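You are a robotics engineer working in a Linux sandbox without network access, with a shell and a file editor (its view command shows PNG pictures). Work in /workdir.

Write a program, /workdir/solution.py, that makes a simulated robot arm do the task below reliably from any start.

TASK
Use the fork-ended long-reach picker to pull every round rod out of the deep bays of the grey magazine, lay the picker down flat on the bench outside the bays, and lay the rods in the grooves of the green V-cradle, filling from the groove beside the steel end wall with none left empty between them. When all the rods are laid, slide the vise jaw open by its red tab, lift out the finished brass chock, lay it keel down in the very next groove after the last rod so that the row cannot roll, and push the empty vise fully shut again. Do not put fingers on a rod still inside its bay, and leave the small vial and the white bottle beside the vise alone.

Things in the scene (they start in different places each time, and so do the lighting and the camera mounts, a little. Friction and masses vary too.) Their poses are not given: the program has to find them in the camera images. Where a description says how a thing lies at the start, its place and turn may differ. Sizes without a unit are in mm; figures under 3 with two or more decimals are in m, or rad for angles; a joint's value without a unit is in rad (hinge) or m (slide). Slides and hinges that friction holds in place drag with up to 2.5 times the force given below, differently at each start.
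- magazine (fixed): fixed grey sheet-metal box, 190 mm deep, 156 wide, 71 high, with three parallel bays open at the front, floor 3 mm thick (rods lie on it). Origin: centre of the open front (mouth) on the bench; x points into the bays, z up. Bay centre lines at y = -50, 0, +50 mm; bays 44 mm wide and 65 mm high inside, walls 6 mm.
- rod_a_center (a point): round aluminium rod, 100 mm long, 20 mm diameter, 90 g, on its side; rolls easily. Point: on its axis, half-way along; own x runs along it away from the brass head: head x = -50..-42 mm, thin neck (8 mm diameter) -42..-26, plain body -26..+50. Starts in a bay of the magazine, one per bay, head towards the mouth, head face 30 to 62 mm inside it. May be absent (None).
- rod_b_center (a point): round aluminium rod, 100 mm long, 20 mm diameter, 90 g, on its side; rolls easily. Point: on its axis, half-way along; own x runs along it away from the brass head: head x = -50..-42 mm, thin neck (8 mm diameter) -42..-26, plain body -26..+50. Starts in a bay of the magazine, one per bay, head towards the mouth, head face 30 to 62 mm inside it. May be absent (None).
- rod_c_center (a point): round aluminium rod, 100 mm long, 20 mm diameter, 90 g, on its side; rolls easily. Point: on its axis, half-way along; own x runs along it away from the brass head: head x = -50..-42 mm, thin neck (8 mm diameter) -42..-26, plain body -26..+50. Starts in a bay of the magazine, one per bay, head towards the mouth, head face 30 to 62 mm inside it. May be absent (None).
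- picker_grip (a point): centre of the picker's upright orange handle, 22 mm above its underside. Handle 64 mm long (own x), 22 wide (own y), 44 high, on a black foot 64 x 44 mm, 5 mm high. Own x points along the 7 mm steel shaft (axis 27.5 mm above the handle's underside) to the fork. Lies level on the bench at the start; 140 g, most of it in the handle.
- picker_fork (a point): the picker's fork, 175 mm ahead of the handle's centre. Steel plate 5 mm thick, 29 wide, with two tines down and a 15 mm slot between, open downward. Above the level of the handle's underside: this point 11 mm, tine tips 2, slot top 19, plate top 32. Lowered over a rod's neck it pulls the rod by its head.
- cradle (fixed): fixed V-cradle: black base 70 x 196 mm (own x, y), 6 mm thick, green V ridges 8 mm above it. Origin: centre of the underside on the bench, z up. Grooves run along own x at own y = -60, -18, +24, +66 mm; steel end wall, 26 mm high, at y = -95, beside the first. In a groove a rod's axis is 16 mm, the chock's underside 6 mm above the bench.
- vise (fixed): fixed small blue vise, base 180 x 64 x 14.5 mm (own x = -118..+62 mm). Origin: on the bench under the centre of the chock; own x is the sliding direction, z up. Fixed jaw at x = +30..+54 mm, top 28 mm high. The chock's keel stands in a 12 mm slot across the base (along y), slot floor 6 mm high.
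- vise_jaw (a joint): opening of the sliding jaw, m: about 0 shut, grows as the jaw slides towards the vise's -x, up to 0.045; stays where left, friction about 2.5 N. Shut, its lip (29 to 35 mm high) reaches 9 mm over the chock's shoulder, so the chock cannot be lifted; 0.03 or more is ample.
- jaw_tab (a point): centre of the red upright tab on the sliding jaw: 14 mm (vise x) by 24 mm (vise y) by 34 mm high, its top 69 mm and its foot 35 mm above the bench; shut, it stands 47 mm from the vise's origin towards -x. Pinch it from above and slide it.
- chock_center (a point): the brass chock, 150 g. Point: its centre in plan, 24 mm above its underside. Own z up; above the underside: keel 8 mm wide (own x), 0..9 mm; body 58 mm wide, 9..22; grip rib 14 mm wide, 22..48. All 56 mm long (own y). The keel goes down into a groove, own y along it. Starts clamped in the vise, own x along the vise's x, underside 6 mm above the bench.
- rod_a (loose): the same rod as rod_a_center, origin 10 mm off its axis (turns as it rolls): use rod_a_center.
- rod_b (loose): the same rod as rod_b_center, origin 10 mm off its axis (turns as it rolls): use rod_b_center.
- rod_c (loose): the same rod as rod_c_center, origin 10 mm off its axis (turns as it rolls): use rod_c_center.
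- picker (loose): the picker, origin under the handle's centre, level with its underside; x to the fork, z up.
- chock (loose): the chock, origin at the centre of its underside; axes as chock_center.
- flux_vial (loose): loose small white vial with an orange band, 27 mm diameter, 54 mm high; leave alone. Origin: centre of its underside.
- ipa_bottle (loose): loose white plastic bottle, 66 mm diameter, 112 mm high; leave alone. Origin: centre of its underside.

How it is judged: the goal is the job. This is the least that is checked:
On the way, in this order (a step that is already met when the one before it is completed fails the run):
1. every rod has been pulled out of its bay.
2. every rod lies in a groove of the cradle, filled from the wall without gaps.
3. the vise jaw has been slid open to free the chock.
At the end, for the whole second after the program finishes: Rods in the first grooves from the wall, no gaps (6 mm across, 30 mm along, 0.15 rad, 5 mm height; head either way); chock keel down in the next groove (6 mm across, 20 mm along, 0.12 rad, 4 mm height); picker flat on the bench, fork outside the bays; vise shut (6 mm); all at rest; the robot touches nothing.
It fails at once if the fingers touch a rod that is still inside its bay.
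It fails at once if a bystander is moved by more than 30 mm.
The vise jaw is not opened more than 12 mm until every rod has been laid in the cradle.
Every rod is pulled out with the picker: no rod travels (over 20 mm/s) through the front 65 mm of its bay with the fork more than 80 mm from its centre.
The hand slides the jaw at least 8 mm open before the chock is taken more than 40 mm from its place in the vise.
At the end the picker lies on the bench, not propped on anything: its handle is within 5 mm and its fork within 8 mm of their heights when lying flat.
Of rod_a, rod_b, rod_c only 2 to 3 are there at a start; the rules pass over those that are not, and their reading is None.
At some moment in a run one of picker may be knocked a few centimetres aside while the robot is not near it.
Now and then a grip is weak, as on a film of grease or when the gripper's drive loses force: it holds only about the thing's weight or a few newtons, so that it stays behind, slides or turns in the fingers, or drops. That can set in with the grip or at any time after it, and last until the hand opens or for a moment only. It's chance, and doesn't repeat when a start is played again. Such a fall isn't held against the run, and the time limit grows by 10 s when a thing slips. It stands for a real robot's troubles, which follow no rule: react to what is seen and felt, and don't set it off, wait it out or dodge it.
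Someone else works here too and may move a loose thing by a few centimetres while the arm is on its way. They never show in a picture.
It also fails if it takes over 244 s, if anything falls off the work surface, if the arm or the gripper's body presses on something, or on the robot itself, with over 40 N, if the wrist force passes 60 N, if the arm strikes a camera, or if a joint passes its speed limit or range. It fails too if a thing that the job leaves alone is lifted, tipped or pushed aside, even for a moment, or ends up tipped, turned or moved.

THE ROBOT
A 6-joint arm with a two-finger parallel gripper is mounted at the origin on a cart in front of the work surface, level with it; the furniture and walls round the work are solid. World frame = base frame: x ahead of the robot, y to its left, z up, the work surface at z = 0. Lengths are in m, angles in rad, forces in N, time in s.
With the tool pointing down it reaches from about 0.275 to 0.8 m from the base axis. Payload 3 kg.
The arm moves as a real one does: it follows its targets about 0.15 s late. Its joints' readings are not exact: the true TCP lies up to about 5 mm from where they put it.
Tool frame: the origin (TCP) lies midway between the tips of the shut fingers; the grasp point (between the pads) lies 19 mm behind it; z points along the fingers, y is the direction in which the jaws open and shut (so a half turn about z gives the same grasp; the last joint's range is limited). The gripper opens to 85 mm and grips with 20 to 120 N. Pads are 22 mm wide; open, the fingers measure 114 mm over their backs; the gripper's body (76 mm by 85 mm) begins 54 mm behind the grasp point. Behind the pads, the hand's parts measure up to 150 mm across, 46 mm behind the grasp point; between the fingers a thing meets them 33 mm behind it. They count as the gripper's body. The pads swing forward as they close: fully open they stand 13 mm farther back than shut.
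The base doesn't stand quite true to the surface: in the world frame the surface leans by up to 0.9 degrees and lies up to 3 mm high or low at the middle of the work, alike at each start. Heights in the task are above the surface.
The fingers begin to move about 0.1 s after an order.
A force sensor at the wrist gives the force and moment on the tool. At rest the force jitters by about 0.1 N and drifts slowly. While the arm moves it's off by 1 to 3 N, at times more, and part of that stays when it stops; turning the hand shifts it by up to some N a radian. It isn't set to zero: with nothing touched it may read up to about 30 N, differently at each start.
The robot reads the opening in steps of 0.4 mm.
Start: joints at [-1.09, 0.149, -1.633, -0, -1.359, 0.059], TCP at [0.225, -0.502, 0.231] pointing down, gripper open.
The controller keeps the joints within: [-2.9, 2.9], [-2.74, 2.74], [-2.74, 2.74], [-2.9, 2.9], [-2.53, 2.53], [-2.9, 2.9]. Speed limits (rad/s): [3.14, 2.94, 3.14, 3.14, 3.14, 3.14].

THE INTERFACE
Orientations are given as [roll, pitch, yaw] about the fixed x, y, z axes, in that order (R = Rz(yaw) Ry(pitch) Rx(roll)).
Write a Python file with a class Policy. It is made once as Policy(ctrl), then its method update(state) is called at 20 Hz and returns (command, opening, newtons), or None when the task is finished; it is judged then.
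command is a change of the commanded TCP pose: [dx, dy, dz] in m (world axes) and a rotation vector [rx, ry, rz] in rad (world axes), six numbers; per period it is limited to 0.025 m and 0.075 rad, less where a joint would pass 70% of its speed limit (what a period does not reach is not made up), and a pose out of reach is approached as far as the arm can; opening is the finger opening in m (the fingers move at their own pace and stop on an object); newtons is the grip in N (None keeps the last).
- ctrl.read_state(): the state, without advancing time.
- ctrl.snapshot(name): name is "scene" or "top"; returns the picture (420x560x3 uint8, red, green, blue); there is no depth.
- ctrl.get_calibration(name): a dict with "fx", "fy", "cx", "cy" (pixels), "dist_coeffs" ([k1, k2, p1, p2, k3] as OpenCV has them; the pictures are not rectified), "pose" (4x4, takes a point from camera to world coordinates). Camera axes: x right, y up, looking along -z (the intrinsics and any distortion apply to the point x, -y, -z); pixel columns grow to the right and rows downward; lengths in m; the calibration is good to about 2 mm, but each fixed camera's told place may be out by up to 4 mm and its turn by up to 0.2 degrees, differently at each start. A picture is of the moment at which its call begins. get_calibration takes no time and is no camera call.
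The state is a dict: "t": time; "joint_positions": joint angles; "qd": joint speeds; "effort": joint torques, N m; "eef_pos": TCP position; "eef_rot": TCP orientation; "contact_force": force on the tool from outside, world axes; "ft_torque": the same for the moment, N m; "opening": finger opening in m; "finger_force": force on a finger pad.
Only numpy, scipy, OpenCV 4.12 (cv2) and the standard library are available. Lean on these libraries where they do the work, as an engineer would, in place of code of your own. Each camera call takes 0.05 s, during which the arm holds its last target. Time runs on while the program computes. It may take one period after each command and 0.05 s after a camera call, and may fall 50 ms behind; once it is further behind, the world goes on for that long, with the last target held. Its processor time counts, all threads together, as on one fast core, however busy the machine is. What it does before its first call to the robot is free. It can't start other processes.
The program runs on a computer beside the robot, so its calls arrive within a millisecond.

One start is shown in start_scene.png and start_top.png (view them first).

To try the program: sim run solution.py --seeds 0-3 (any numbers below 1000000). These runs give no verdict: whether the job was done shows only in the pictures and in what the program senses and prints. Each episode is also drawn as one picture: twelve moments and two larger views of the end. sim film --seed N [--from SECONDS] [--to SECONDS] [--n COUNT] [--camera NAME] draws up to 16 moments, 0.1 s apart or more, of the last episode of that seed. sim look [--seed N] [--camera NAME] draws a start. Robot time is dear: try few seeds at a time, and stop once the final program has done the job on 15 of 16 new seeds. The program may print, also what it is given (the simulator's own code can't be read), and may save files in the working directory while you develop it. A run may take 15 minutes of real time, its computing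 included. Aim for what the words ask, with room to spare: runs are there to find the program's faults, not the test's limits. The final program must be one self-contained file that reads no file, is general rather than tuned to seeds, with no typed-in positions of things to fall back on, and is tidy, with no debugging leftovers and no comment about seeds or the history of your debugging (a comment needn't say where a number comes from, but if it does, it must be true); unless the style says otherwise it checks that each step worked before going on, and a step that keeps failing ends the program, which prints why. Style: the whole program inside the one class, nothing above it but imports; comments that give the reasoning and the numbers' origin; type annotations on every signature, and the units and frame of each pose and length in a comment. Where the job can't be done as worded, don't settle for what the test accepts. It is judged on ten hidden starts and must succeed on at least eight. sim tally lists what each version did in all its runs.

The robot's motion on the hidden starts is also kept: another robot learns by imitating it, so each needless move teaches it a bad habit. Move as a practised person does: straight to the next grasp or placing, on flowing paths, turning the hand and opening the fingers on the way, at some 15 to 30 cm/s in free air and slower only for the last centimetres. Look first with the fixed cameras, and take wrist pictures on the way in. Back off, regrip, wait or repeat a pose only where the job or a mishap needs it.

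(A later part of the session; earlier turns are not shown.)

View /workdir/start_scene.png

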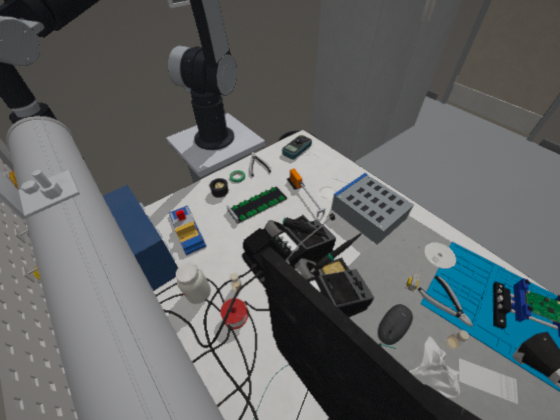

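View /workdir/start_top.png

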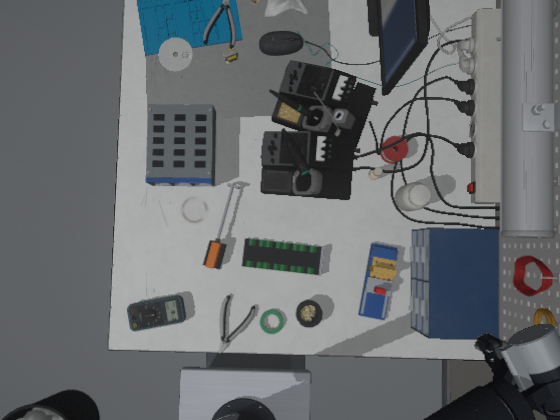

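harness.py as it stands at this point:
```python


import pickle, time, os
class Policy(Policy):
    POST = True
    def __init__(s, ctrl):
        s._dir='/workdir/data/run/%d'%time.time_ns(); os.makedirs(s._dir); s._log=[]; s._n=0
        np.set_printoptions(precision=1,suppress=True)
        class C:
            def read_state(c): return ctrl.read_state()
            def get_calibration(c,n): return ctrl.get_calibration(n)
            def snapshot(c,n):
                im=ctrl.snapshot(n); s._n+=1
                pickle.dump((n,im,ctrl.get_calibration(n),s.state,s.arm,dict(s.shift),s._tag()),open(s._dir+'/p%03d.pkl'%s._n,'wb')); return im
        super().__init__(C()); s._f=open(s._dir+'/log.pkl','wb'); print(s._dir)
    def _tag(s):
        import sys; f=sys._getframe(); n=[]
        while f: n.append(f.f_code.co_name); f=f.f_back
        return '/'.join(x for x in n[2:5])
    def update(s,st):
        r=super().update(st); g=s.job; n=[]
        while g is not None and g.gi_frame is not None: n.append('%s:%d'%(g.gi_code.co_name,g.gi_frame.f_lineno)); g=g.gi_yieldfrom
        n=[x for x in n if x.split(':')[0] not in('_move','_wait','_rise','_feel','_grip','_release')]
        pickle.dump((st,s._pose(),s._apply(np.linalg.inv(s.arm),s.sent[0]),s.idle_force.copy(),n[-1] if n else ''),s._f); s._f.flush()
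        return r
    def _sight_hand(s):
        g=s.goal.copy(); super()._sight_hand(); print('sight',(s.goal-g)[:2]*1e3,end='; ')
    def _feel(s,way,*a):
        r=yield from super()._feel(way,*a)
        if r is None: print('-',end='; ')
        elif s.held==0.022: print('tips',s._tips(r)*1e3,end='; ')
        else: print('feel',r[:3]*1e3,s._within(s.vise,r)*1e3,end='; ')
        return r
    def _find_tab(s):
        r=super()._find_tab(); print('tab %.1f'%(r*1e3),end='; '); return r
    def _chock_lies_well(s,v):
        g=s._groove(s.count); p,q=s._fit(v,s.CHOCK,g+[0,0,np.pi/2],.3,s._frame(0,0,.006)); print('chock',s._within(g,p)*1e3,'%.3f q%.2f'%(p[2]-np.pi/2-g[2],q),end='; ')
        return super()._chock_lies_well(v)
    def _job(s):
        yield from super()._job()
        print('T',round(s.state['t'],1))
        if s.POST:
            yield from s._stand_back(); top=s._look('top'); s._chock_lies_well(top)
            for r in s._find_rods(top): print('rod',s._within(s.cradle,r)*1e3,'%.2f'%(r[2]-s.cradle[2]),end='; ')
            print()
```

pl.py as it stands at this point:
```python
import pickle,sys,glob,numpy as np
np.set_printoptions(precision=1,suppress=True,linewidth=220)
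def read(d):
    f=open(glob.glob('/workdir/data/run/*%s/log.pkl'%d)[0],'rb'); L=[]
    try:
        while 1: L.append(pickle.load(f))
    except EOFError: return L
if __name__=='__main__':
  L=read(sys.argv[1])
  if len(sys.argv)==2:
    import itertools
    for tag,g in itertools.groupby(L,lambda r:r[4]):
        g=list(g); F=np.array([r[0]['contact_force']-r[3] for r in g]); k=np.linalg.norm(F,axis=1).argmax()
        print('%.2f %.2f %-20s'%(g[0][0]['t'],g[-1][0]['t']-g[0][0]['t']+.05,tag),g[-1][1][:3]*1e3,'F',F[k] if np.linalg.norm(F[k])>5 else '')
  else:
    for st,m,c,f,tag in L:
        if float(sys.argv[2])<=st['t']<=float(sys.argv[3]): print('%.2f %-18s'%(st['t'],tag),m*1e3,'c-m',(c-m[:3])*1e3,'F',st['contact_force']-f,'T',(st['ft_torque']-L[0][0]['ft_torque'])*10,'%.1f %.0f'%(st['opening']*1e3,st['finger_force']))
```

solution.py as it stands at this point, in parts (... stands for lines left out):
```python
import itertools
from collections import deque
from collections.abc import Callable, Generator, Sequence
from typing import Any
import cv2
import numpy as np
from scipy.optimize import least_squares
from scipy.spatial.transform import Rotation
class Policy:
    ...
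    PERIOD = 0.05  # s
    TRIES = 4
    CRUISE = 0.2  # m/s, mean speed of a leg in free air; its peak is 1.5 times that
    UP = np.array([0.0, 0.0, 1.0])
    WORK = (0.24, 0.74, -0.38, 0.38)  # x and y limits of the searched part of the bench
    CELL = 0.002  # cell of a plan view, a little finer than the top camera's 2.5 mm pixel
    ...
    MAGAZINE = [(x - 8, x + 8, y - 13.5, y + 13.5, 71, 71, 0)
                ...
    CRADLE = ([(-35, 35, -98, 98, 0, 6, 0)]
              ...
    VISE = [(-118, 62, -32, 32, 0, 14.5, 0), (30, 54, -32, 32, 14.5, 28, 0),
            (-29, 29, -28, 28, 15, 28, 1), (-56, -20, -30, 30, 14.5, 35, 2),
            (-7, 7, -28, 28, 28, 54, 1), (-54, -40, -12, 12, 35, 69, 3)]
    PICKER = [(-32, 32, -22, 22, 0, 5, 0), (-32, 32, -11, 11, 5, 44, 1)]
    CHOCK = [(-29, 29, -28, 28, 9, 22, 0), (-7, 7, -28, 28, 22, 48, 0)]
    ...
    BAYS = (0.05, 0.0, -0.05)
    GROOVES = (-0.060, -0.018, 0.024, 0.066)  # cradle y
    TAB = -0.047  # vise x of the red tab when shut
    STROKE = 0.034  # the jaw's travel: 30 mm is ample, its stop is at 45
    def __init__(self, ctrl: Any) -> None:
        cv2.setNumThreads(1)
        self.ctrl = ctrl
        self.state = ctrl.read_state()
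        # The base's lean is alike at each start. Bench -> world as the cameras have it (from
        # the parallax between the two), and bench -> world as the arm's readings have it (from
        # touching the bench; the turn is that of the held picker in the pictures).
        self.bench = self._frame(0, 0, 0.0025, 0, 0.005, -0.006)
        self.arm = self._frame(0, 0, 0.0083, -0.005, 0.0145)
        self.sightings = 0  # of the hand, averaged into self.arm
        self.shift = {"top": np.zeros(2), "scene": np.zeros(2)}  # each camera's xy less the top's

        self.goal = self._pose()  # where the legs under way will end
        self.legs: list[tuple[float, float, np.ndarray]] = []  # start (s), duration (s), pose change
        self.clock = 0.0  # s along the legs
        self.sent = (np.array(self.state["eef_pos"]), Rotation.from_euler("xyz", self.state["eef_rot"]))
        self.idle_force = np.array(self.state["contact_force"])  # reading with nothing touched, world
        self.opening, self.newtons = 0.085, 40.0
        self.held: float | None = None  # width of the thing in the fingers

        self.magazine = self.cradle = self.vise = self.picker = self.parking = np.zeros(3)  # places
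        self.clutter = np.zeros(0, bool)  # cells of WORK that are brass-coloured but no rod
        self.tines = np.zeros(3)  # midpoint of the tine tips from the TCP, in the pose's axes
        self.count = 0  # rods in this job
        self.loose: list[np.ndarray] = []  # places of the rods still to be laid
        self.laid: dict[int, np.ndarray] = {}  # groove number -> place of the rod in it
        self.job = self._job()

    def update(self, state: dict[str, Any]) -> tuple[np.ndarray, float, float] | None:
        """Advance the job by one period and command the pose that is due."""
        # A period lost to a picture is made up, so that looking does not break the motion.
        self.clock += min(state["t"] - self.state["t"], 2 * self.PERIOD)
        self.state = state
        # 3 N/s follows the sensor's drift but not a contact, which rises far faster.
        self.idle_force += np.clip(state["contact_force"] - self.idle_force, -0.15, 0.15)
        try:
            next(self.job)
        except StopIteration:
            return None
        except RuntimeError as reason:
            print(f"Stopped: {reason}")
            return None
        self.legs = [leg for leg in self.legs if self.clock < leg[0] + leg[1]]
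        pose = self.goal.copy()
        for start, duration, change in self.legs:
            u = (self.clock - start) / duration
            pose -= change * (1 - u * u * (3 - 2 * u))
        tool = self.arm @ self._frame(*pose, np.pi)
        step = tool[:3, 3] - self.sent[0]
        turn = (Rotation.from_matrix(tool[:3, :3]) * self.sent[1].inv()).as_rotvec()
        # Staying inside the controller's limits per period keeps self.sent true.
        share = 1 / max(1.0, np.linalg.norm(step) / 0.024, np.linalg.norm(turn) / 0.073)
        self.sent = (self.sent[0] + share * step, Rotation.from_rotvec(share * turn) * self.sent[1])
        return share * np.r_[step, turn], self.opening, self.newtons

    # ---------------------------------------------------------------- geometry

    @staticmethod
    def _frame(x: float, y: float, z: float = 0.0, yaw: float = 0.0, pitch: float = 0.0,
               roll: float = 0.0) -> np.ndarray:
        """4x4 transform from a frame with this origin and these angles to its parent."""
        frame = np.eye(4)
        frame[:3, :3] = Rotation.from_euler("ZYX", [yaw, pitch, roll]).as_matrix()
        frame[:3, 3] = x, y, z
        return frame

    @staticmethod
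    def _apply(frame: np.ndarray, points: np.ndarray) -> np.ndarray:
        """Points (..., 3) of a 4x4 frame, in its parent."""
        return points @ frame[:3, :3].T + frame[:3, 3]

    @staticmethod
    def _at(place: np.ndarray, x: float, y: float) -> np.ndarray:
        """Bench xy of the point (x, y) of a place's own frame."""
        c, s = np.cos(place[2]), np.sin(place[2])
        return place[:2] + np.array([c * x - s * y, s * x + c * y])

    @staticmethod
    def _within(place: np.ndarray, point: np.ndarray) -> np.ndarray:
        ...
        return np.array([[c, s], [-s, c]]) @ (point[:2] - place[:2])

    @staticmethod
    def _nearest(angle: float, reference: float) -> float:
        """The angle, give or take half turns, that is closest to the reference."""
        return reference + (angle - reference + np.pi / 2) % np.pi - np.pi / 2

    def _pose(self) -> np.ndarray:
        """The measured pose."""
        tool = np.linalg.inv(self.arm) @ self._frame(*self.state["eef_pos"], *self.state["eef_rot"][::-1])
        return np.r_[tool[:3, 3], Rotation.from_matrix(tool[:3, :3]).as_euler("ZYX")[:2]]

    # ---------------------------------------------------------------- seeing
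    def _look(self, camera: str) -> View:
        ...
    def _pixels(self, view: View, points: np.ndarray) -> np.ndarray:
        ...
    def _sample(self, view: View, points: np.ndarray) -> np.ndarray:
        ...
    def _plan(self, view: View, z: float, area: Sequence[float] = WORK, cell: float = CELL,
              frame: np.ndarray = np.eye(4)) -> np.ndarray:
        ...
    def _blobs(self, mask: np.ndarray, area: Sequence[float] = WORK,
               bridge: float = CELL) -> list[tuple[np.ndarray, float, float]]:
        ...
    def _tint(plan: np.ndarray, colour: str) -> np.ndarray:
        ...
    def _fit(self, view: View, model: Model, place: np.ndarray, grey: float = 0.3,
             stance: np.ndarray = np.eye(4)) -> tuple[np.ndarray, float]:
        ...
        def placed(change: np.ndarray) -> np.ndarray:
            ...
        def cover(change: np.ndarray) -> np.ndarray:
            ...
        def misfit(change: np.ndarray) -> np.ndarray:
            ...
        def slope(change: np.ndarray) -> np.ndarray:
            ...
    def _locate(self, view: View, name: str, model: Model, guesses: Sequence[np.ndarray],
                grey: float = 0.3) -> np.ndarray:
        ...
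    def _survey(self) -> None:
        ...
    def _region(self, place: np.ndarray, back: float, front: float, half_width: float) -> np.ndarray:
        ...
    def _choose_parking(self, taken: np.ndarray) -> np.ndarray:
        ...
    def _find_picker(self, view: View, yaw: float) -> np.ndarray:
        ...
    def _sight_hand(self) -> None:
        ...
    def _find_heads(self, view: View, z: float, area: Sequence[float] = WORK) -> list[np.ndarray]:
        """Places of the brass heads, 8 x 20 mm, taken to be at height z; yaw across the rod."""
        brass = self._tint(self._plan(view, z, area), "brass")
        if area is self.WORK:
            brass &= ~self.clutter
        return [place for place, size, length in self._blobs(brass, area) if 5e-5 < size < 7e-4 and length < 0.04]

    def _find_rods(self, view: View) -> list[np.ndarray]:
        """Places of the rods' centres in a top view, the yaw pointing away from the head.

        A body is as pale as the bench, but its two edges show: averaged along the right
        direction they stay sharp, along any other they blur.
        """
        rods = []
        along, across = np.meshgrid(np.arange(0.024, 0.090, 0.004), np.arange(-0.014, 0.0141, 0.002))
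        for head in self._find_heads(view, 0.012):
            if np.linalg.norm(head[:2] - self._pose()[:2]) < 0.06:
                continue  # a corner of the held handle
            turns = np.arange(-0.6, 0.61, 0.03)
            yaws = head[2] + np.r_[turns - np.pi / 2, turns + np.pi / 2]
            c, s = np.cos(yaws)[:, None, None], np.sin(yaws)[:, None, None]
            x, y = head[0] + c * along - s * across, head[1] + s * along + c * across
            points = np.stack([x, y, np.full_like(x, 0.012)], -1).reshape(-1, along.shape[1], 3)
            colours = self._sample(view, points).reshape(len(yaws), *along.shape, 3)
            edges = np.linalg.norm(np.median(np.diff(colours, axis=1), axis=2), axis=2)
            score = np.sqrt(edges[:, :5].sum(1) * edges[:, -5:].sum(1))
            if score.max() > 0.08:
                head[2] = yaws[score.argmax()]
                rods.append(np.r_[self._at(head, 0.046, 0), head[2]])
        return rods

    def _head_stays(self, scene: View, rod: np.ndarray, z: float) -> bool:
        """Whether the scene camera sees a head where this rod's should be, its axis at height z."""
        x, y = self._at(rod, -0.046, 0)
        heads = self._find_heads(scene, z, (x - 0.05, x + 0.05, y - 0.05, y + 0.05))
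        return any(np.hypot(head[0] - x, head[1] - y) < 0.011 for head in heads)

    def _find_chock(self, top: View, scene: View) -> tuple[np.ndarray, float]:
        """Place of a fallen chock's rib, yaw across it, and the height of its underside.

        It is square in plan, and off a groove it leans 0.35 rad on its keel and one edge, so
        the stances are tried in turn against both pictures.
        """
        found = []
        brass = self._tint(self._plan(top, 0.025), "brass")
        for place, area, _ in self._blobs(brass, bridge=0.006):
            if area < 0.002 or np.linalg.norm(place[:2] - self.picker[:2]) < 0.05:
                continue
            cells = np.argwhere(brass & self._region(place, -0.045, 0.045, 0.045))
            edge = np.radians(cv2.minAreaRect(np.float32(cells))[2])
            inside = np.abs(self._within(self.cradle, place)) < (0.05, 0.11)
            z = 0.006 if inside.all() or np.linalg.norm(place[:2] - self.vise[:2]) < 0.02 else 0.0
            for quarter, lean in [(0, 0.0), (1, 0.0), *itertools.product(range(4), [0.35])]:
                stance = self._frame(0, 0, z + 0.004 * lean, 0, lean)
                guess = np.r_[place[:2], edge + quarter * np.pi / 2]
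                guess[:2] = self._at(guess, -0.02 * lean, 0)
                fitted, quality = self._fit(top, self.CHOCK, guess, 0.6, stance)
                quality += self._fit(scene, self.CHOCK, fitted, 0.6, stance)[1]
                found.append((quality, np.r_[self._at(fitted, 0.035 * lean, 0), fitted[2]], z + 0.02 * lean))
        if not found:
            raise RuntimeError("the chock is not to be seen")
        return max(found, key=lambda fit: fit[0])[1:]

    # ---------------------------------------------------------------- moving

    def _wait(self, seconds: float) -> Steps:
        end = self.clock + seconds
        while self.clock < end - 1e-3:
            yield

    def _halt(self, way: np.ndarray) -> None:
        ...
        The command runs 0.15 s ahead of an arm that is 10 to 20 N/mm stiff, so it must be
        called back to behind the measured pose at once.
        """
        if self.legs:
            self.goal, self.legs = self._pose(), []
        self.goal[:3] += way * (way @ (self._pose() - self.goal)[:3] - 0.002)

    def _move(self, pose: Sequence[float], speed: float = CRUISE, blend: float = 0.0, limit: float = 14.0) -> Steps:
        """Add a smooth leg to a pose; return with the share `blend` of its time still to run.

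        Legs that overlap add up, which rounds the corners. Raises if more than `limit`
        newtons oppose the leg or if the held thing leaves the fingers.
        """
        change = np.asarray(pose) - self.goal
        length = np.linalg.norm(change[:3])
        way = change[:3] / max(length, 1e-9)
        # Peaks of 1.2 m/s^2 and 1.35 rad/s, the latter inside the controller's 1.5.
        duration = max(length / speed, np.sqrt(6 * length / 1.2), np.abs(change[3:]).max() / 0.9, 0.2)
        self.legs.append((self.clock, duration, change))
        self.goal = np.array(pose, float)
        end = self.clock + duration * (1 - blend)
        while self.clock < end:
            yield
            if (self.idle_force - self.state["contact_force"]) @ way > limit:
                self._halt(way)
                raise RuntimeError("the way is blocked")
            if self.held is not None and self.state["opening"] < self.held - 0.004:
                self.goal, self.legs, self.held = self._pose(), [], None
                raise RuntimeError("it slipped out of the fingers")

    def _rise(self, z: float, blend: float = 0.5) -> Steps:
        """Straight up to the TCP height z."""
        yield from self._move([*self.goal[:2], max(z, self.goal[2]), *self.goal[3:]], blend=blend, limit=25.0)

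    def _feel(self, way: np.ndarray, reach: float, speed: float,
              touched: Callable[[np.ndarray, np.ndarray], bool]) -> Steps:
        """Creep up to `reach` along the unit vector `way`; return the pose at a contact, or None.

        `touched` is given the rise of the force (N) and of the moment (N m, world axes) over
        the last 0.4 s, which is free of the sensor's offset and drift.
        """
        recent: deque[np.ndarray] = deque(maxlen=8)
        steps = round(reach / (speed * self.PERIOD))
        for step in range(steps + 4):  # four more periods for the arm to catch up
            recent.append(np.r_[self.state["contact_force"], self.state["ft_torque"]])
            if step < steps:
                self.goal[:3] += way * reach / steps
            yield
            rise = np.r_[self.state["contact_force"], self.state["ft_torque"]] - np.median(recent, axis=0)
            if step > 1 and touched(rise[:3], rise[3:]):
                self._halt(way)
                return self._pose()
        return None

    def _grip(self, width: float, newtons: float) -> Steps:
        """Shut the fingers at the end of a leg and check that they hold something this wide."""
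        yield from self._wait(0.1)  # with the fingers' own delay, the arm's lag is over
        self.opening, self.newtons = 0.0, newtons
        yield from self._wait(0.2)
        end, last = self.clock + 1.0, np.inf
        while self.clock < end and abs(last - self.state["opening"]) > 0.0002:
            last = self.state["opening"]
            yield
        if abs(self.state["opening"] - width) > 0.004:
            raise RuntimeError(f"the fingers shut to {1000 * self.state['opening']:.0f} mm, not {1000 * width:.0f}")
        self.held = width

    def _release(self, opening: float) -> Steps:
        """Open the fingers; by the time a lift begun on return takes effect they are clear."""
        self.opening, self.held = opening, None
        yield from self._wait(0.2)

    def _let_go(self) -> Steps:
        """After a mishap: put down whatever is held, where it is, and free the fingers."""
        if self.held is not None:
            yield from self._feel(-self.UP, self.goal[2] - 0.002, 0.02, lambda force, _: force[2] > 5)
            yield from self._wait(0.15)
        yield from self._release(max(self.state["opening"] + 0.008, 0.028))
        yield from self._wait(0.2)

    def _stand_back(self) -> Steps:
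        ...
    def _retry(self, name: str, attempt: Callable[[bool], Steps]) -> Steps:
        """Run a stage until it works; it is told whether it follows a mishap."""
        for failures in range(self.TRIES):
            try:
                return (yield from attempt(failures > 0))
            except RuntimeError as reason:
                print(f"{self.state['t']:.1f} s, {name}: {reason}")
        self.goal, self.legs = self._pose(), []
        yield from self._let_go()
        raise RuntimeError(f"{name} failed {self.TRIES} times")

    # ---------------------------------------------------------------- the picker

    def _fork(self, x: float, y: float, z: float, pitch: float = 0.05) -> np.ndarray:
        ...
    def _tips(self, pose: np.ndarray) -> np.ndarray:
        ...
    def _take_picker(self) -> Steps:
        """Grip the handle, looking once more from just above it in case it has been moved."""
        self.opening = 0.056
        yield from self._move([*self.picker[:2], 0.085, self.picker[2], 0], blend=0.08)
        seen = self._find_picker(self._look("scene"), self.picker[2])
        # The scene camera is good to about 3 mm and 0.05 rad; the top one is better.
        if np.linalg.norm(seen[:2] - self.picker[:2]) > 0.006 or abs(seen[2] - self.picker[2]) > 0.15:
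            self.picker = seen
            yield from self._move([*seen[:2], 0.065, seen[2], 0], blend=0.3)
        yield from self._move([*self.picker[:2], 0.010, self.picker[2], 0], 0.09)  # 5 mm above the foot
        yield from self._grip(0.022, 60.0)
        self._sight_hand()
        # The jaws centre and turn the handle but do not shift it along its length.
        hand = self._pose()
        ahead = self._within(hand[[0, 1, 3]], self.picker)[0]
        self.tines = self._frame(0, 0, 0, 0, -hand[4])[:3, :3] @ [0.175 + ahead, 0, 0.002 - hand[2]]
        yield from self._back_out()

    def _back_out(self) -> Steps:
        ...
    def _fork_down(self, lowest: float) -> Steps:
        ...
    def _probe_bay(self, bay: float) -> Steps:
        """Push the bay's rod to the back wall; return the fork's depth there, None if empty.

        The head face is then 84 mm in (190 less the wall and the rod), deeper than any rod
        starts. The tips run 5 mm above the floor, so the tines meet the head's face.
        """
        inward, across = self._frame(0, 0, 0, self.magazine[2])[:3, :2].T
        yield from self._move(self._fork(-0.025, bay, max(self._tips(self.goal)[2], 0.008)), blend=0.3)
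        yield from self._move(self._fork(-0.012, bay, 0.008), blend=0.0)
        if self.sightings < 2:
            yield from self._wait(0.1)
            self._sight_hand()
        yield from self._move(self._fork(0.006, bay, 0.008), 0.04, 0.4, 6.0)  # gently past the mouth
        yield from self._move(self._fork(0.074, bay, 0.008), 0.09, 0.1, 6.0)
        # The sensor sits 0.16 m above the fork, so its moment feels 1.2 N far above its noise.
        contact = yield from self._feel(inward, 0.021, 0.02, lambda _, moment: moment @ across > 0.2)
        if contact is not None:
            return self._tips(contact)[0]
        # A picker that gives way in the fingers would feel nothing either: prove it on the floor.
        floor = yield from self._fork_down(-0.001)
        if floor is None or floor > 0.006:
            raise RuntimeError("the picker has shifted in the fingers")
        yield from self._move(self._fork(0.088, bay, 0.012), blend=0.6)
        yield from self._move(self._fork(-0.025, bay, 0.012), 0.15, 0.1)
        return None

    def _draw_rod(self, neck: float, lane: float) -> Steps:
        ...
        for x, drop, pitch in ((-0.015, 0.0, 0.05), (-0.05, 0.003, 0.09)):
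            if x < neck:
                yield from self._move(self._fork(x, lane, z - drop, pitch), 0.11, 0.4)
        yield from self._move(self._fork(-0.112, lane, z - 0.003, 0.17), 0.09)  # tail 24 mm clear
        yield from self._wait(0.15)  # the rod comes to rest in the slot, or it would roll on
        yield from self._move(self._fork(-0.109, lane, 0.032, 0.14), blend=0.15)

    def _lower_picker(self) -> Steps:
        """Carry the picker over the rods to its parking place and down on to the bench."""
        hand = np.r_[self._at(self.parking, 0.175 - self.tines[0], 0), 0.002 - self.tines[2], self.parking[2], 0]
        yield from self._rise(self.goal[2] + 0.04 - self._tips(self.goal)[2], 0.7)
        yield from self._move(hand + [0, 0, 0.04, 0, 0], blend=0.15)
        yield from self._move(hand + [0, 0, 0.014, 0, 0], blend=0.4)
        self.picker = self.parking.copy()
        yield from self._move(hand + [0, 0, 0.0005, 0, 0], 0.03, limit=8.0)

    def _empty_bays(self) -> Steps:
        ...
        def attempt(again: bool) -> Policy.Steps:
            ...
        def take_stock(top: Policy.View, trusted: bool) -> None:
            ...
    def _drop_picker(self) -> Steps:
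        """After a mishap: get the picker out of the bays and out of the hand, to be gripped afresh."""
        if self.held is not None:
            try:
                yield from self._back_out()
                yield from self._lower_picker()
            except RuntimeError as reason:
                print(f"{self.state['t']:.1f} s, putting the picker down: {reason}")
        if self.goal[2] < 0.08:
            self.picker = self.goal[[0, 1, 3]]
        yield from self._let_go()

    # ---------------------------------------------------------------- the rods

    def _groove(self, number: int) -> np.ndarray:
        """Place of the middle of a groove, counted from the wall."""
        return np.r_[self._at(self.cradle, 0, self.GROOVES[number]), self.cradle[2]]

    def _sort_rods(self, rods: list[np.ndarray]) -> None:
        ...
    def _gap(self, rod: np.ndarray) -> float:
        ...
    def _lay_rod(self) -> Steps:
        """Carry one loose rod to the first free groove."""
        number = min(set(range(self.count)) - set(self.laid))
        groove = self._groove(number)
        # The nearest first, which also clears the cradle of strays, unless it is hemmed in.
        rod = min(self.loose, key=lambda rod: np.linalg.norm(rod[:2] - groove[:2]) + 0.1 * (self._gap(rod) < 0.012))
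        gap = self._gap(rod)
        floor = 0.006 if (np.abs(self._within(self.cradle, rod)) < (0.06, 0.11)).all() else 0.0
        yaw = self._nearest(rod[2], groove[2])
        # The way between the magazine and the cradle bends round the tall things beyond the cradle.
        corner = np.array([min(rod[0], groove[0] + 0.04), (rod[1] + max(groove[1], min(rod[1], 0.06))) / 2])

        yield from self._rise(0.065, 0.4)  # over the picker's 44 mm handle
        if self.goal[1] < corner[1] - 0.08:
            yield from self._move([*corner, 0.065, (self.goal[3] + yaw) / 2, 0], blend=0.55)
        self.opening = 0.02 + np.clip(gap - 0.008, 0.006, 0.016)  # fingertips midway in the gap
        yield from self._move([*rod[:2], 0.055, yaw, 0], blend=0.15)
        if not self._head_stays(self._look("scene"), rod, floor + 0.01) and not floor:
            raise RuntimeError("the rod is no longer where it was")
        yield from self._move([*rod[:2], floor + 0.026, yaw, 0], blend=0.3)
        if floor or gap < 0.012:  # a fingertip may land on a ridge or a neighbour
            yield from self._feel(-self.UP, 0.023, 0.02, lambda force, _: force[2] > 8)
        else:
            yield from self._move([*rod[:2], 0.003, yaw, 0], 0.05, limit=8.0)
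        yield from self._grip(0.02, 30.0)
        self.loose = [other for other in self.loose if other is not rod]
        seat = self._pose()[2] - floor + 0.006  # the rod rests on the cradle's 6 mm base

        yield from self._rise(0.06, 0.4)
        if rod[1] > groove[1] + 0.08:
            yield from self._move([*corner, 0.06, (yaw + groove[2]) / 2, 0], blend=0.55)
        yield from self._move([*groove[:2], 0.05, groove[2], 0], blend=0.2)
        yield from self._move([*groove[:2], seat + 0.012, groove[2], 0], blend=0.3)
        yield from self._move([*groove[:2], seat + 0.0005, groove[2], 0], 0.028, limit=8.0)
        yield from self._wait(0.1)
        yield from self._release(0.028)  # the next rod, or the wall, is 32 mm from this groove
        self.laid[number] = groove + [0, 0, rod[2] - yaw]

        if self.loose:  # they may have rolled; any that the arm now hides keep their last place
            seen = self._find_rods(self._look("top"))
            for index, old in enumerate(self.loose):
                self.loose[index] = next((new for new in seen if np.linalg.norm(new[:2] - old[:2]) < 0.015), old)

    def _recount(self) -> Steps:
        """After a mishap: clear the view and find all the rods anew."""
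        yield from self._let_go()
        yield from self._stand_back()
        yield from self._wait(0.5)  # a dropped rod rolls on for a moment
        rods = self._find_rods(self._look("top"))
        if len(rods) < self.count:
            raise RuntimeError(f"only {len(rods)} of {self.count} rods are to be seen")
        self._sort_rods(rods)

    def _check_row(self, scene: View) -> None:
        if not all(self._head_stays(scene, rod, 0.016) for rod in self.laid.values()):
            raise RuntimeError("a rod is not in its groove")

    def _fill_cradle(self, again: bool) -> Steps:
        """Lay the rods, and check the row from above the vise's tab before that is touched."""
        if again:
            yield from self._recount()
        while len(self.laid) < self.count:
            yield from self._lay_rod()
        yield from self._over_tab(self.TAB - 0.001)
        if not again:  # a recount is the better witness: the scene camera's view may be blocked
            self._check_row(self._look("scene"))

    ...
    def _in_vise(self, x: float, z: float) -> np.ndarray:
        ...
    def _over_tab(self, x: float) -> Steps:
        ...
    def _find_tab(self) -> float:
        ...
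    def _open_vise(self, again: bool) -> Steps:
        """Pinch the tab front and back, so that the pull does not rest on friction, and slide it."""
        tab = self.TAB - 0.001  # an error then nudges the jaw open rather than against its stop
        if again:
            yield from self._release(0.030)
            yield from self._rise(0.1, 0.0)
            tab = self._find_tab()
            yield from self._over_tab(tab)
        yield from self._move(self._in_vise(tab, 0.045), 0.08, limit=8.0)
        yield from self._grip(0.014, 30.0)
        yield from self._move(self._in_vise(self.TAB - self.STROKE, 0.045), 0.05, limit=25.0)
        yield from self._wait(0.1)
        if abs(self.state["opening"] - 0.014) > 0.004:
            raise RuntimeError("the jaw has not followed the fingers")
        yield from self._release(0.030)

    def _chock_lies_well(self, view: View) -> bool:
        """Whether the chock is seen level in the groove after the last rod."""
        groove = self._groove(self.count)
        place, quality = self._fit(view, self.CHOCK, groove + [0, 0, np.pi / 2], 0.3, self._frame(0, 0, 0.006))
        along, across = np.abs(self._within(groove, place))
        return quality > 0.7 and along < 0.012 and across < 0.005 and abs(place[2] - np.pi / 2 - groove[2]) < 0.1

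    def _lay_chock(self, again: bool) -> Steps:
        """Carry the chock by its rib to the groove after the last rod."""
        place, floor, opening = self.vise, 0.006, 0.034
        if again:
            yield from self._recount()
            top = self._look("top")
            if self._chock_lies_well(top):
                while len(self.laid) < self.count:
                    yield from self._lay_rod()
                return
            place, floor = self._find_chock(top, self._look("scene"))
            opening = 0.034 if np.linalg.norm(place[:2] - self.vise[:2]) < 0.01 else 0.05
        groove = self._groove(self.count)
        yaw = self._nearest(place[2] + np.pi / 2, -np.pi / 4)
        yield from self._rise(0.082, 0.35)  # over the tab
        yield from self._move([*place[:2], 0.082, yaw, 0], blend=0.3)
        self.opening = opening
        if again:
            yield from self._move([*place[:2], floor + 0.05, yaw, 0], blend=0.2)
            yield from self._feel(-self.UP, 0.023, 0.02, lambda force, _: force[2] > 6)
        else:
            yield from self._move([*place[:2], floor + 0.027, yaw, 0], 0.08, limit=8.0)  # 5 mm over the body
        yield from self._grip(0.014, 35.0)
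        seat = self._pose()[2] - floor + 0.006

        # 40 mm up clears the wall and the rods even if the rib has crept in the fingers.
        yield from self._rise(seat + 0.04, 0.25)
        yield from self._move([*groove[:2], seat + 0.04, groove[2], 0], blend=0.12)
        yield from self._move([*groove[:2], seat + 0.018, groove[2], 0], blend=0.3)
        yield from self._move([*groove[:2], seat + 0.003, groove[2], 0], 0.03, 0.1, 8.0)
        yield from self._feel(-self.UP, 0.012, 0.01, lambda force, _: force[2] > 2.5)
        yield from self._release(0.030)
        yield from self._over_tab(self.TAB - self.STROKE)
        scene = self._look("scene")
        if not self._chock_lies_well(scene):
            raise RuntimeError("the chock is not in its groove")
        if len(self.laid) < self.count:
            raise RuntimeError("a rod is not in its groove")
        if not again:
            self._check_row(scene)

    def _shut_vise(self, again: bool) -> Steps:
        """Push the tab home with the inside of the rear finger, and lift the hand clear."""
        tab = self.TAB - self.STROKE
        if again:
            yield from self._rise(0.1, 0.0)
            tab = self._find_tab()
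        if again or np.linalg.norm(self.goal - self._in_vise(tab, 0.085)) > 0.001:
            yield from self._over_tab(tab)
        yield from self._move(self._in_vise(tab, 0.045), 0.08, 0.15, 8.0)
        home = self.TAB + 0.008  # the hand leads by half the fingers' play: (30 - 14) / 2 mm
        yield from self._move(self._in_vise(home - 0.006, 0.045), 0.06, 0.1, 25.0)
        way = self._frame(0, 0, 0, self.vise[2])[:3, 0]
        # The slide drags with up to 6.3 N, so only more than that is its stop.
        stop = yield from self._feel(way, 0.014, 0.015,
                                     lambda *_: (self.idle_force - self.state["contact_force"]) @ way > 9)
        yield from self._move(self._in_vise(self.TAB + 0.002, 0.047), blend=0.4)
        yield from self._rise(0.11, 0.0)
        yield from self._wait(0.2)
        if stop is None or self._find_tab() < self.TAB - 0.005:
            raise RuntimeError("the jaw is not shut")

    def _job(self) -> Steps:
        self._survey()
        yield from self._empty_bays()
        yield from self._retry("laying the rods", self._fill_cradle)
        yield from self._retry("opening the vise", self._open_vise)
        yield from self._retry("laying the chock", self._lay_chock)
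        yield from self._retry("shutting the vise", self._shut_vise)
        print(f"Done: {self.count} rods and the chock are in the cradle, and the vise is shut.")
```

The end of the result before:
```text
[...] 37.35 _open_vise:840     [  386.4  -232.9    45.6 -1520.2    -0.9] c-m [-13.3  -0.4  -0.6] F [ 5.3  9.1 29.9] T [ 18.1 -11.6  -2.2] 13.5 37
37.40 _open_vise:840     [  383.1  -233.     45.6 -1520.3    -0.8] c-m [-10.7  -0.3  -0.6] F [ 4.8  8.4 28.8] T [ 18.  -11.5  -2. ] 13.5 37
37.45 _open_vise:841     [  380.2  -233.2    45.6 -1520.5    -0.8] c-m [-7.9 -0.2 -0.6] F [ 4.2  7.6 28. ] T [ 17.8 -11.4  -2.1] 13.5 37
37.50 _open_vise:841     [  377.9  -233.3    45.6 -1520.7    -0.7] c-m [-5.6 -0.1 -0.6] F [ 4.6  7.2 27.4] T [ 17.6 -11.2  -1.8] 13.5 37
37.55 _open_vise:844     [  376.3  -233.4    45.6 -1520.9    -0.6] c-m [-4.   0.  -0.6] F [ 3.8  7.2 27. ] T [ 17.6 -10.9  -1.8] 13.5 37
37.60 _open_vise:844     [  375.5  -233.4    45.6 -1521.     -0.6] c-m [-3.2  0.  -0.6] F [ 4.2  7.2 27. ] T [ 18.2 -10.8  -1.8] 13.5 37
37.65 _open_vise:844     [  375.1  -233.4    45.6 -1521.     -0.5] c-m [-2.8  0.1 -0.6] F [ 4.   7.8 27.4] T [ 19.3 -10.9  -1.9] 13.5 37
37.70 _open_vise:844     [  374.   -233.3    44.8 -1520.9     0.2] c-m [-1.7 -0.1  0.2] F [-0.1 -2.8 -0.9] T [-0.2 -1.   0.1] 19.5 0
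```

```bash
cd /workdir; python3 - <<'E'
s=open('solution.py').read()
def rep(a,b,n=1):
    global s
    assert s.count(a)>=1,a
    s=s.replace(a,b)
def block(a,b,new):
    global s
    i=s.index(a); j=s.index(b,i); s=s[:i]+new+s[j:]
rep("    TRIES = 4\n","    TRIES = 5\n")
rep('''        self.held: float | None = None  # width of the thing in the fingers
''','''        self.held: float | None = None  # width of the thing in the fingers
        self.squeeze = 0.0  # pad force when it was gripped
        self.slipped = False  # whether it may have moved in the fingers since
''')
rep('''        try:
            next(self.job)''','''        # A sound grip keeps its pad force within a few newtons; a slip shows as a jump in it.
        if self.held is not None and abs(state["finger_force"] - self.squeeze) > 2 + 0.1 * self.squeeze:
            self.slipped = True
        try:
            next(self.job)''')
block('        return [place for place, size, length in self._blobs(brass, area)','    def _find_rods','''        heads = []
        for place, size, length in self._blobs(brass, area):
            if 5e-5 < size < 7e-4 and length < (0.036 if area is self.WORK else 0.07):
                heads.append(place)
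            elif length < 0.055 and size < 0.012 * length:  # two rods side by side
                heads += [np.r_[self._at(place, side * length / 4, 0), place[2]] for side in (-1, 1)]
        return heads

''')
rep('''            if 5e-5 < size < 7e-4 and length < (0.036 if area is self.WORK else 0.07):
                heads.append(place)
            elif length < 0.055 and size < 0.012 * length:''','''            if 5e-5 < size < 7e-4 and length < 0.036:
                heads.append(place)
            elif 0.036 <= length < 0.06 and size < 0.018 * length:''')
rep('''    def _find_chock(self''','''    @staticmethod
    def _only_brass(view: View) -> View:
        """The view with all else black, since the chock lies on a chequered ground."""
        r, g, b = cv2.split(view["image"])
        return view | {"image": cv2.merge([np.maximum(np.minimum(r, g) - b, 0)] * 3)}

    def _find_chock(self''')
block('''    def _find_chock(self''','''    # ---------------------------------------------------------------- moving''','''    def _find_chock(self, top: View, scene: View) -> np.ndarray:
        """Place of a fallen chock's rib, the yaw across it.

        It is square in plan, and off a groove it leans 0.35 rad on its keel and one edge, so
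        the stances are tried in turn against both pictures.
        """
        found = []
        brass = self._tint(self._plan(top, 0.025), "brass")
        top, scene = self._only_brass(top), self._only_brass(scene)
        for place, area, _ in self._blobs(brass):
            if not 0.0022 < area < 0.006 or place[0] > 0.68:
                continue
            cells = np.argwhere(brass & self._region(place, -0.04, 0.04, 0.04))
            edge = np.radians(cv2.minAreaRect(np.float32(cells))[2])
            z = 0.006 if self._on_cradle(place) or np.linalg.norm(place[:2] - self.vise[:2]) < 0.02 else 0.0
            for quarter, lean in [(0, 0.0), (1, 0.0), *itertools.product(range(4), [0.35])]:
                stance = self._frame(0, 0, z + 0.004 * lean, 0, lean)
                guess = np.r_[place[:2], edge + quarter * np.pi / 2]
                guess[:2] = self._at(guess, -0.02 * lean, 0)
                fitted, quality = self._fit(top, self.CHOCK, guess, 1.0, stance)
                quality += self._fit(scene, self.CHOCK, fitted, 1.0, stance)[1]
                found.append((quality, np.r_[self._at(fitted, 0.035 * lean, 0), fitted[2]]))
        if not found:
            raise RuntimeError("the chock is not to be seen")
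        return max(found, key=lambda fit: fit[0])[1]

''')
rep('''    def _pose(self) ->''','''    def _on_cradle(self, place: np.ndarray) -> bool:
        """Whether a thing at this place lies on the cradle or against it."""
        return bool((np.abs(self._within(self.cradle, place)) < (0.06, 0.115)).all())

    def _pose(self) ->''')
block('''    def _move(self''','''    def _rise(self''','''    def _move(self, pose: Sequence[float], speed: float = CRUISE, blend: float = 0.0, limit: float = 14.0) -> Steps:
        """Add a smooth leg to a pose; return with the share `blend` of its time still to run.

        Legs that overlap add up, which rounds the corners; a negative blend keeps watch while
        the arm catches up. Raises if more than `limit` newtons oppose the leg or if the held
        thing leaves the fingers. A thing that has slipped hangs lower by an unknown amount,
        so it is not taken any further down.
        """
        change = np.asarray(pose) - self.goal
        if np.abs(change).max() < 1e-6:
            return
        length = np.linalg.norm(change[:3])
        way = change[:3] / max(length, 1e-9)
        # Peaks of 1.2 m/s^2 and 1.35 rad/s, the latter inside the controller's 1.5.
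        duration = max(length / speed, np.sqrt(6 * length / 1.2), np.abs(change[3:]).max() / 0.9, 0.2)
        self.legs.append((self.clock, duration, change))
        self.goal = np.array(pose, float)
        end = self.clock + duration * (1 - blend)
        while self.clock < end:
            if self.slipped and change[2] < 0:
                self.goal[2] = self._pose()[2]
                for _, _, leg in self.legs:
                    leg[2] = 0
            yield
            if (self.idle_force - self.state["contact_force"]) @ way > limit:
                self._halt(way)
                raise RuntimeError("the way is blocked")
            self._check_held()

    def _check_held(self) -> None:
        """Stop and raise if the fingers have closed past the thing they held."""
        if self.held is not None and self.state["opening"] < self.held - 0.006:
            self.goal, self.legs, self.held, self.slipped = self._pose(), [], None, False
            raise RuntimeError("it slipped out of the fingers")

''')
rep('''        self.held = width

''','''        self.held, self.squeeze = width, self.state["finger_force"]

    def _set_down(self, z: float) -> Steps:
        """Lower the held thing, which touches down at the TCP height z unless it has slipped."""
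        for above, speed, blend in ((0.012, self.CRUISE, 0.3), (0.0005, 0.028, -0.25)):
            if not self.slipped:
                yield from self._move([*self.goal[:2], z + above, *self.goal[3:]], speed, blend, 6.0)
        if self.slipped:
            yield from self._touch_down(z - 0.003)

    def _touch_down(self, lowest: float) -> Steps:
        """Creep down until something bears, at most to the TCP height `lowest`."""
        yield from self._wait(max((start + duration - self.clock for start, duration, _ in self.legs), default=0.0))
        # 18 mm/s keeps the touchdown on a hard thing near half of the wrist's 60 N.
        yield from self._feel(-self.UP, self.goal[2] - lowest, 0.018, lambda force, _: force[2] > 4)

''')
rep("self.opening, self.held = opening, None\n","self.opening, self.held, self.slipped = opening, None, False\n")
rep('''            yield from self._feel(-self.UP, self.goal[2] - 0.002, 0.02, lambda force, _: force[2] > 5)
            yield from self._wait(0.15)
''','''            yield from self._wait(0.2)
            if self.state["contact_force"][2] - self.idle_force[2] < 5:
                yield from self._touch_down(0.003)
''')
rep('''        steps = round(reach / (speed * self.PERIOD))''','''        steps = round(max(reach, 0.0) / (speed * self.PERIOD))''')
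# picker
rep('''        if self.sightings < 2:
''','''        if self.slipped:
            raise RuntimeError("the picker has shifted in the fingers")
        if self.sightings < 2:
''')
rep("        if floor is None or floor > 0.006:","        if floor is None or floor > 0.006 or self.slipped:")
block('''    def _lower_picker(self''','''    # ---------------------------------------------------------------- the rods''','''    def _park_picker(self) -> Steps:
        """Carry the picker over the rods to its parking place and lay it down."""
        z = 0.002 - self.tines[2]
        yield from self._rise(self.goal[2] + 0.04 - self._tips(self.goal)[2], 0.7)
        yield from self._move([*self._at(self.parking, 0.175 - self.tines[0], 0), z + 0.04, self.parking[2], 0],
                              blend=0.15)
        yield from self._set_down(z)
        self._check_held()
        yield from self._release(0.045)
        self.picker = self.parking.copy()

    def _recover_picker(self) -> Steps:
        """After a mishap: get the picker out of the bays and out of the hand, to be gripped afresh."""
        if self.held is not None:
            self.slipped = True
            try:
                yield from self._back_out()
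                yield from self._park_picker()
            except RuntimeError as reason:
                print(f"{self.state['t']:.1f} s, putting the picker down: {reason}")
        if np.array_equal(self.picker, self.parking):
            yield from self._rise(0.085, 0.2)
            return
        yaw = self.goal[3]
        yield from self._let_go()
        yield from self._stand_back()
        self.picker = self._find_picker(self._look("top"), yaw if abs(yaw) > 1e-6 else self.picker[2])

    def _take_stock(self) -> list[np.ndarray]:
        """Count the rods that are out; return the necks (magazine xy) of those only part way out.

        A bay is forgotten, and so probed again, if its rod is not to be seen.
        """
        top = self._look("top")
        heads = [self._within(self.magazine, head) for head in self._find_heads(top, 0.012)]
        stuck = [head + [0.012, 0] for head in heads if -0.098 < head[0] < 0.01 and abs(head[1]) < 0.07]
        self.loose = [rod for rod in self._find_rods(top)
                      if all(np.linalg.norm(self._at(rod, -0.034, 0) - self._at(self.magazine, *neck)) > 0.025
                             for neck in stuck)]
        lanes = [self._within(self.magazine, rod)[1] for rod in self.loose] + [lane for _, lane in stuck]
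        self.count = len(lanes)
        full = [bay for bay, had_rod in self.probed.items() if had_rod]
        full.sort(key=lambda bay: min((abs(bay - lane) for lane in lanes), default=0.0))
        empty = [bay for bay, had_rod in self.probed.items() if not had_rod]
        for bay in full[self.count:] + (empty if len(empty) > 1 and self.count < 2 else []):  # there are 2 or 3
            del self.probed[bay]
        return stuck

    def _empty_bays(self, again: bool) -> Steps:
        """Draw out every rod and lay the picker down."""
        stuck = []
        if again:
            yield from self._recover_picker()
            stuck = self._take_stock()
            if not stuck and len(self.probed) == len(self.BAYS) and np.array_equal(self.picker, self.parking):
                return
        yield from self._take_picker()
        for neck, lane in stuck:
            yield from self._rise(self.goal[2] + 0.032 - self._tips(self.goal)[2], 0.2)
            yield from self._move(self._fork(min(neck, -0.025), lane, 0.032), blend=0.1)
            yield from self._draw_rod(neck, lane)
        for bay in self.BAYS:
            if bay in self.probed:
                continue
            depth = yield from self._probe_bay(bay)
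            self.probed[bay] = depth is not None
            if depth is not None:
                yield from self._move(self._fork(depth - 0.003, bay, 0.029), blend=0.15)
                # The neck's middle is 16 mm behind the head's face, the plate's 2.5 before it.
                yield from self._draw_rod(depth + 0.018, bay)
        yield from self._park_picker()
        if self._take_stock() or len(self.probed) < len(self.BAYS):
            raise RuntimeError("not every rod has come out")

''')
rep('''        self.count = 0  # rods''','''        self.probed: dict[float, bool] = {}  # bay -> whether it held a rod
        self.count = 0  # rods''')
rep("        yield from self._empty_bays()\n","        yield from self._retry(\"emptying the bays\", self._empty_bays)\n")
# parked flag instead of comparing places
rep("        self.picker = self.parking.copy()\n","        self.picker, self.parked = self.parking, True\n")
rep("if np.array_equal(self.picker, self.parking):","if self.parked:")
rep(" and np.array_equal(self.picker, self.parking):"," and self.parked:")
rep("        self.opening = 0.056\n","        self.opening, self.parked = 0.056, False\n")
rep("        self.probed: dict","        self.parked = False  # whether the picker was laid in its parking place and not sought since\n        self.probed: dict")
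rep('''        yaw = self.goal[3]
        yield from self._let_go()
        yield from self._stand_back()
        self.picker = self._find_picker(self._look("top"), yaw if abs(yaw) > 1e-6 else self.picker[2])
''','''        yield from self._let_go()
        yield from self._stand_back()
        # In the hand it only ever points between the bays' way and its parking place's.
        self.picker = self._find_picker(self._look("top"), (self.magazine[2] + self.parking[2]) / 2)
''')
# rods
block('''        floor = 0.006 if (np.abs(self._within(self.cradle, rod))''','''        if self.loose:  # they may''','''        floor = 0.006 if self._on_cradle(rod) else 0.0
        ahead, aside = np.abs(self._within(self.magazine, rod))
        stray = ahead > 0.11 or aside > 0.085  # it may lie on or against anything
        yaw = self._nearest(rod[2], groove[2])
        # The way between the magazine and the cradle bends round the tall things beyond the cradle.
        corner = np.array([min(rod[0], groove[0] + 0.04), (rod[1] + max(groove[1], min(rod[1], 0.06))) / 2])

        yield from self._rise(0.065, 0.4)  # over the picker's 44 mm handle
        if self.goal[1] < corner[1] - 0.08:
            yield from self._move([*corner, self.goal[2], (self.goal[3] + yaw) / 2, 0], blend=0.55)
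        self.opening = 0.02 + np.clip(gap - 0.008, 0.006, 0.016)  # fingertips midway in the gap
        yield from self._move([*rod[:2], 0.075 if stray else 0.055, yaw, 0], blend=0.15)
        if not stray and not self._head_stays(self._look("scene"), rod, 0.01):
            raise RuntimeError("the rod is no longer where it was")
        yield from self._move([*rod[:2], 0.05 if stray else 0.026, yaw, 0], blend=0.3)
        if stray or gap < 0.012:  # a fingertip may land on a ridge or a neighbour
            yield from self._touch_down(floor + 0.003)
        else:
            yield from self._move([*rod[:2], 0.003, yaw, 0], 0.05, limit=8.0)
        yield from self._grip(0.02, 22.0)
        self.slipped = stray  # how high a stray lay is not known
        self.loose = [other for other in self.loose if other is not rod]
        seat = min(self._pose()[2] - floor, 0.006) + 0.006  # the rod rests on the cradle's 6 mm base

        yield from self._rise(0.06, 0.4)
        if rod[1] > groove[1] + 0.08:
            yield from self._move([*corner, self.goal[2], (yaw + groove[2]) / 2, 0], blend=0.55)
        yield from self._move([*groove[:2], self.goal[2], groove[2], 0], blend=0.25)
        yield from self._set_down(seat)
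        self._check_held()
        yield from self._release(0.028)  # the next rod, or the wall, is 32 mm from this groove
        self.laid[number] = groove + [0, 0, rod[2] - yaw]

''')
block('''    def _recount(self''','''    def _check_row''','''    def _recount(self) -> Steps:
        """After a mishap: clear the view and find all the rods anew; return the top view."""
        yield from self._let_go()
        yield from self._stand_back()
        yield from self._wait(0.5)  # a dropped rod rolls on for a moment
        top = self._look("top")
        self._sort_rods(self._find_rods(top))
        return top

    def _lay_rods(self) -> Steps:
        while len(self.laid) < self.count:
            if not self.loose:
                raise RuntimeError("a rod is not to be seen")
            yield from self._lay_rod()

''')
rep('''        while len(self.laid) < self.count:
            yield from self._lay_rod()
        yield from self._over_tab(self.TAB - 0.001)
        if not again:  # a recount is the better witness: the scene camera's view may be blocked
''','''        unchecked = len(self.laid) < self.count  # the top camera's word outranks the scene camera's
        yield from self._lay_rods()
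        yield from self._over_tab(self.TAB - 0.001)
        if unchecked:
''')
rep('''        yield from self._grip(0.014, 30.0)
        yield from self._move(self._in_vise(self.TAB - self.STROKE, 0.045), 0.05, limit=25.0)
        yield from self._wait(0.1)
''','''        yield from self._grip(0.014, 20.0)
        self.goal[2] += 0.002  # the closing pads press down, and the arm dips as it draws in
        yield from self._move(self._in_vise(self.TAB - self.STROKE, self.goal[2]), 0.05, -0.15, 25.0)
''')
block('''        place, quality = self._fit(view, self.CHOCK, groove''','''    def _shut_vise''','''        place, quality = self._fit(self._only_brass(view), self.CHOCK, groove + [0, 0, np.pi / 2], 1.0,
                                   self._frame(0, 0, 0.006))
        along, across = np.abs(self._within(groove, place))
        return quality > 0.7 and along < 0.015 and across < 0.005 and abs(place[2] - np.pi / 2 - groove[2]) < 0.1

    def _carry_chock(self, place: np.ndarray) -> Steps:
        """Carry the chock by its rib from a place to the groove after the last rod."""
        groove = self._groove(self.count)
        yaw = self._nearest(place[2] + np.pi / 2, -np.pi / 4)
        stray = np.linalg.norm(place[:2] - self.vise[:2]) > 0.008
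        yield from self._rise(0.082, 0.35)  # over the tab
        yield from self._move([*place[:2], 0.082, yaw, 0], blend=0.3)
        self.opening = 0.046 if stray else 0.034
        if stray:  # leaning, or on top of the rods: go down until the fingers meet its shoulders
            yield from self._move([*place[:2], 0.055, yaw, 0], 0.08, limit=8.0)
            yield from self._touch_down(0.027)
        else:
            yield from self._move([*place[:2], 0.033, yaw, 0], 0.08, limit=8.0)  # 5 mm over the shoulders
        yield from self._grip(0.014, 26.0)
        self.slipped = stray
        seat = 0.029 if stray else self._pose()[2]  # the slot's floor is as high as the cradle's

        # 40 mm up clears the wall and the rods even if the rib has crept in the fingers.
        yield from self._rise(self.goal[2] + 0.04, 0.25)
        yield from self._move([*groove[:2], self.goal[2], groove[2], 0], blend=0.12)
        yield from self._set_down(seat)
        self._check_held()
        yield from self._release(0.030)

    def _lay_chock(self, again: bool) -> Steps:
        """Put the chock in its groove and check the whole row on the way back to the vise."""
        place = self.vise
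        if again:
            top = yield from self._recount()
            if self._chock_lies_well(top):
                yield from self._lay_rods()
                return
            place = self._find_chock(top, self._look("scene"))
            if not self._on_cradle(place):  # else it may be in the way of rods it has scattered
                yield from self._lay_rods()
        yield from self._carry_chock(place)
        yield from self._over_tab(self.TAB - self.STROKE)
        scene = self._look("scene")
        if not self._chock_lies_well(scene):
            raise RuntimeError("the chock is not in its groove")
        self._check_row(scene)

''')
rep('''        if not all(self._head_stays(scene, rod, 0.016) for rod in self.laid.values()):''','''        if sum(self._head_stays(scene, rod, 0.016) for rod in self.laid.values()) < self.count:''')
rep('''        if again or np.linalg.norm(self.goal - self._in_vise(tab, 0.085)) > 0.001:
            yield from self._over_tab(tab)
''','''        yield from self._over_tab(tab)
''')
rep("        if stop is None or self._find_tab() < self.TAB - 0.005:","        if stop is None or self._within(self.vise, stop)[0] < home - 0.005 or self._find_tab() < self.TAB - 0.005:")
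open('solution.py','w').write(s)
h=open('harness.py').read()
h=h.replace("s._fit(v,s.CHOCK,g+[0,0,np.pi/2],.3,","s._fit(s._only_brass(v),s.CHOCK,g+[0,0,np.pi/2],1.,")
h=h.replace("        r=super().update(st); g=s.job","        was=s.slipped; r=super().update(st)\n        if s.slipped and not was: print('[slip %.1f w%.0f ff %.0f/%.0f]'%(st['t'],(s.held or 0)*1e3,st['finger_force'],s.squeeze),end=' ')\n        g=s.job")
h=h.replace("'_grip','_release')","'_grip','_release','_touch_down')")
open('harness.py','w').write(h)
E
cat > t3.py <<'E'
from solution import *
from pl import read
import glob,pickle,os,sys
np.set_printoptions(precision=3,suppress=True,linewidth=200)
class C:
    def snapshot(s,n): return s.d[n][0]
    def get_calibration(s,n): return s.d[n][1]
    def read_state(s): return s.st
def setup(d):
    P=[pickle.load(open(f,'rb')) for f in sorted(glob.glob(d+'/p*.pkl'))]
    c=C(); c.st=P[0][3]; c.d={q[0]:q[1:3] for q in P[:2]}; p=Policy(c); p._survey()
    def view(q):
        c.d={q[0]:q[1:3]}; p.state=q[3]; p.arm=q[4]; return p._look(q[0])
    return p,P,view
if __name__=='__main__':
  for d in sorted(glob.glob('data/run/*')):
    p,P,view=setup(d); top=view(P[-1]); p.count=len(p._find_rods(top)); g=p._groove(p.count); print(d,p.count)
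    for q in P:
        if 'lay_chock' in q[6] or q is P[-1]:
            v=view(q); pl,qu=p._fit(p._only_brass(v),p.CHOCK,g+[0,0,np.pi/2],1.,p._frame(0,0,.006)); print('  ',q[0],p._within(g,pl)*1e3,round(pl[2]-np.pi/2-g[2],3),round(qu,2))
            if q[0]=='scene': sc=v
    f=p._find_chock(top,sc); print('   find',p._within(g,f)*1e3,f[2]-g[2], ' in vise',p._find_chock(view(P[0]),view(P[1]))-p.vise)
E
OMP_NUM_THREADS=1 python3 t3.py
```

```text
data/run/1799220025138484396 3
   scene [-1.584  1.385] -0.004 0.94
   top [-3.923  0.191] -0.005 0.92
   find [-2.734  0.176] 1.5747412028471732  in vise [0.003 0.001 3.133]
data/run/1799220025228856100 2
   scene [0.117 1.481] 0.018 0.95
   top [-1.466 -0.75 ] -0.013 0.89
   top [-1.502 -0.73 ] -0.012 0.89
   top [-1.467 -0.735] -0.011 0.89
   find [-1.53  -0.756] 1.5597766307141336  in vise [ 0.003  0.001 -0.001]
data/run/1799220025529006553 2
   scene [-2.082  0.939] 0.023 0.89
   top [-2.664 -0.561] -0.01 0.83
   top [-2.477 -0.441] -0.004 0.84
   top [-2.951 -0.524] -0.01 0.83
   find [-2.681 -0.663] 1.5765255774510147  in vise [ 0.004  0.001 -0.003]
data/run/1799220025824884685 3
   scene [-2.329  0.405] 0.003 0.97
   top [-2.109 -0.042] -0.005 0.93
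   find [-2.132 -0.027] 1.5638703574642334  in vise [ 0.002  0.002 -0.026]
```

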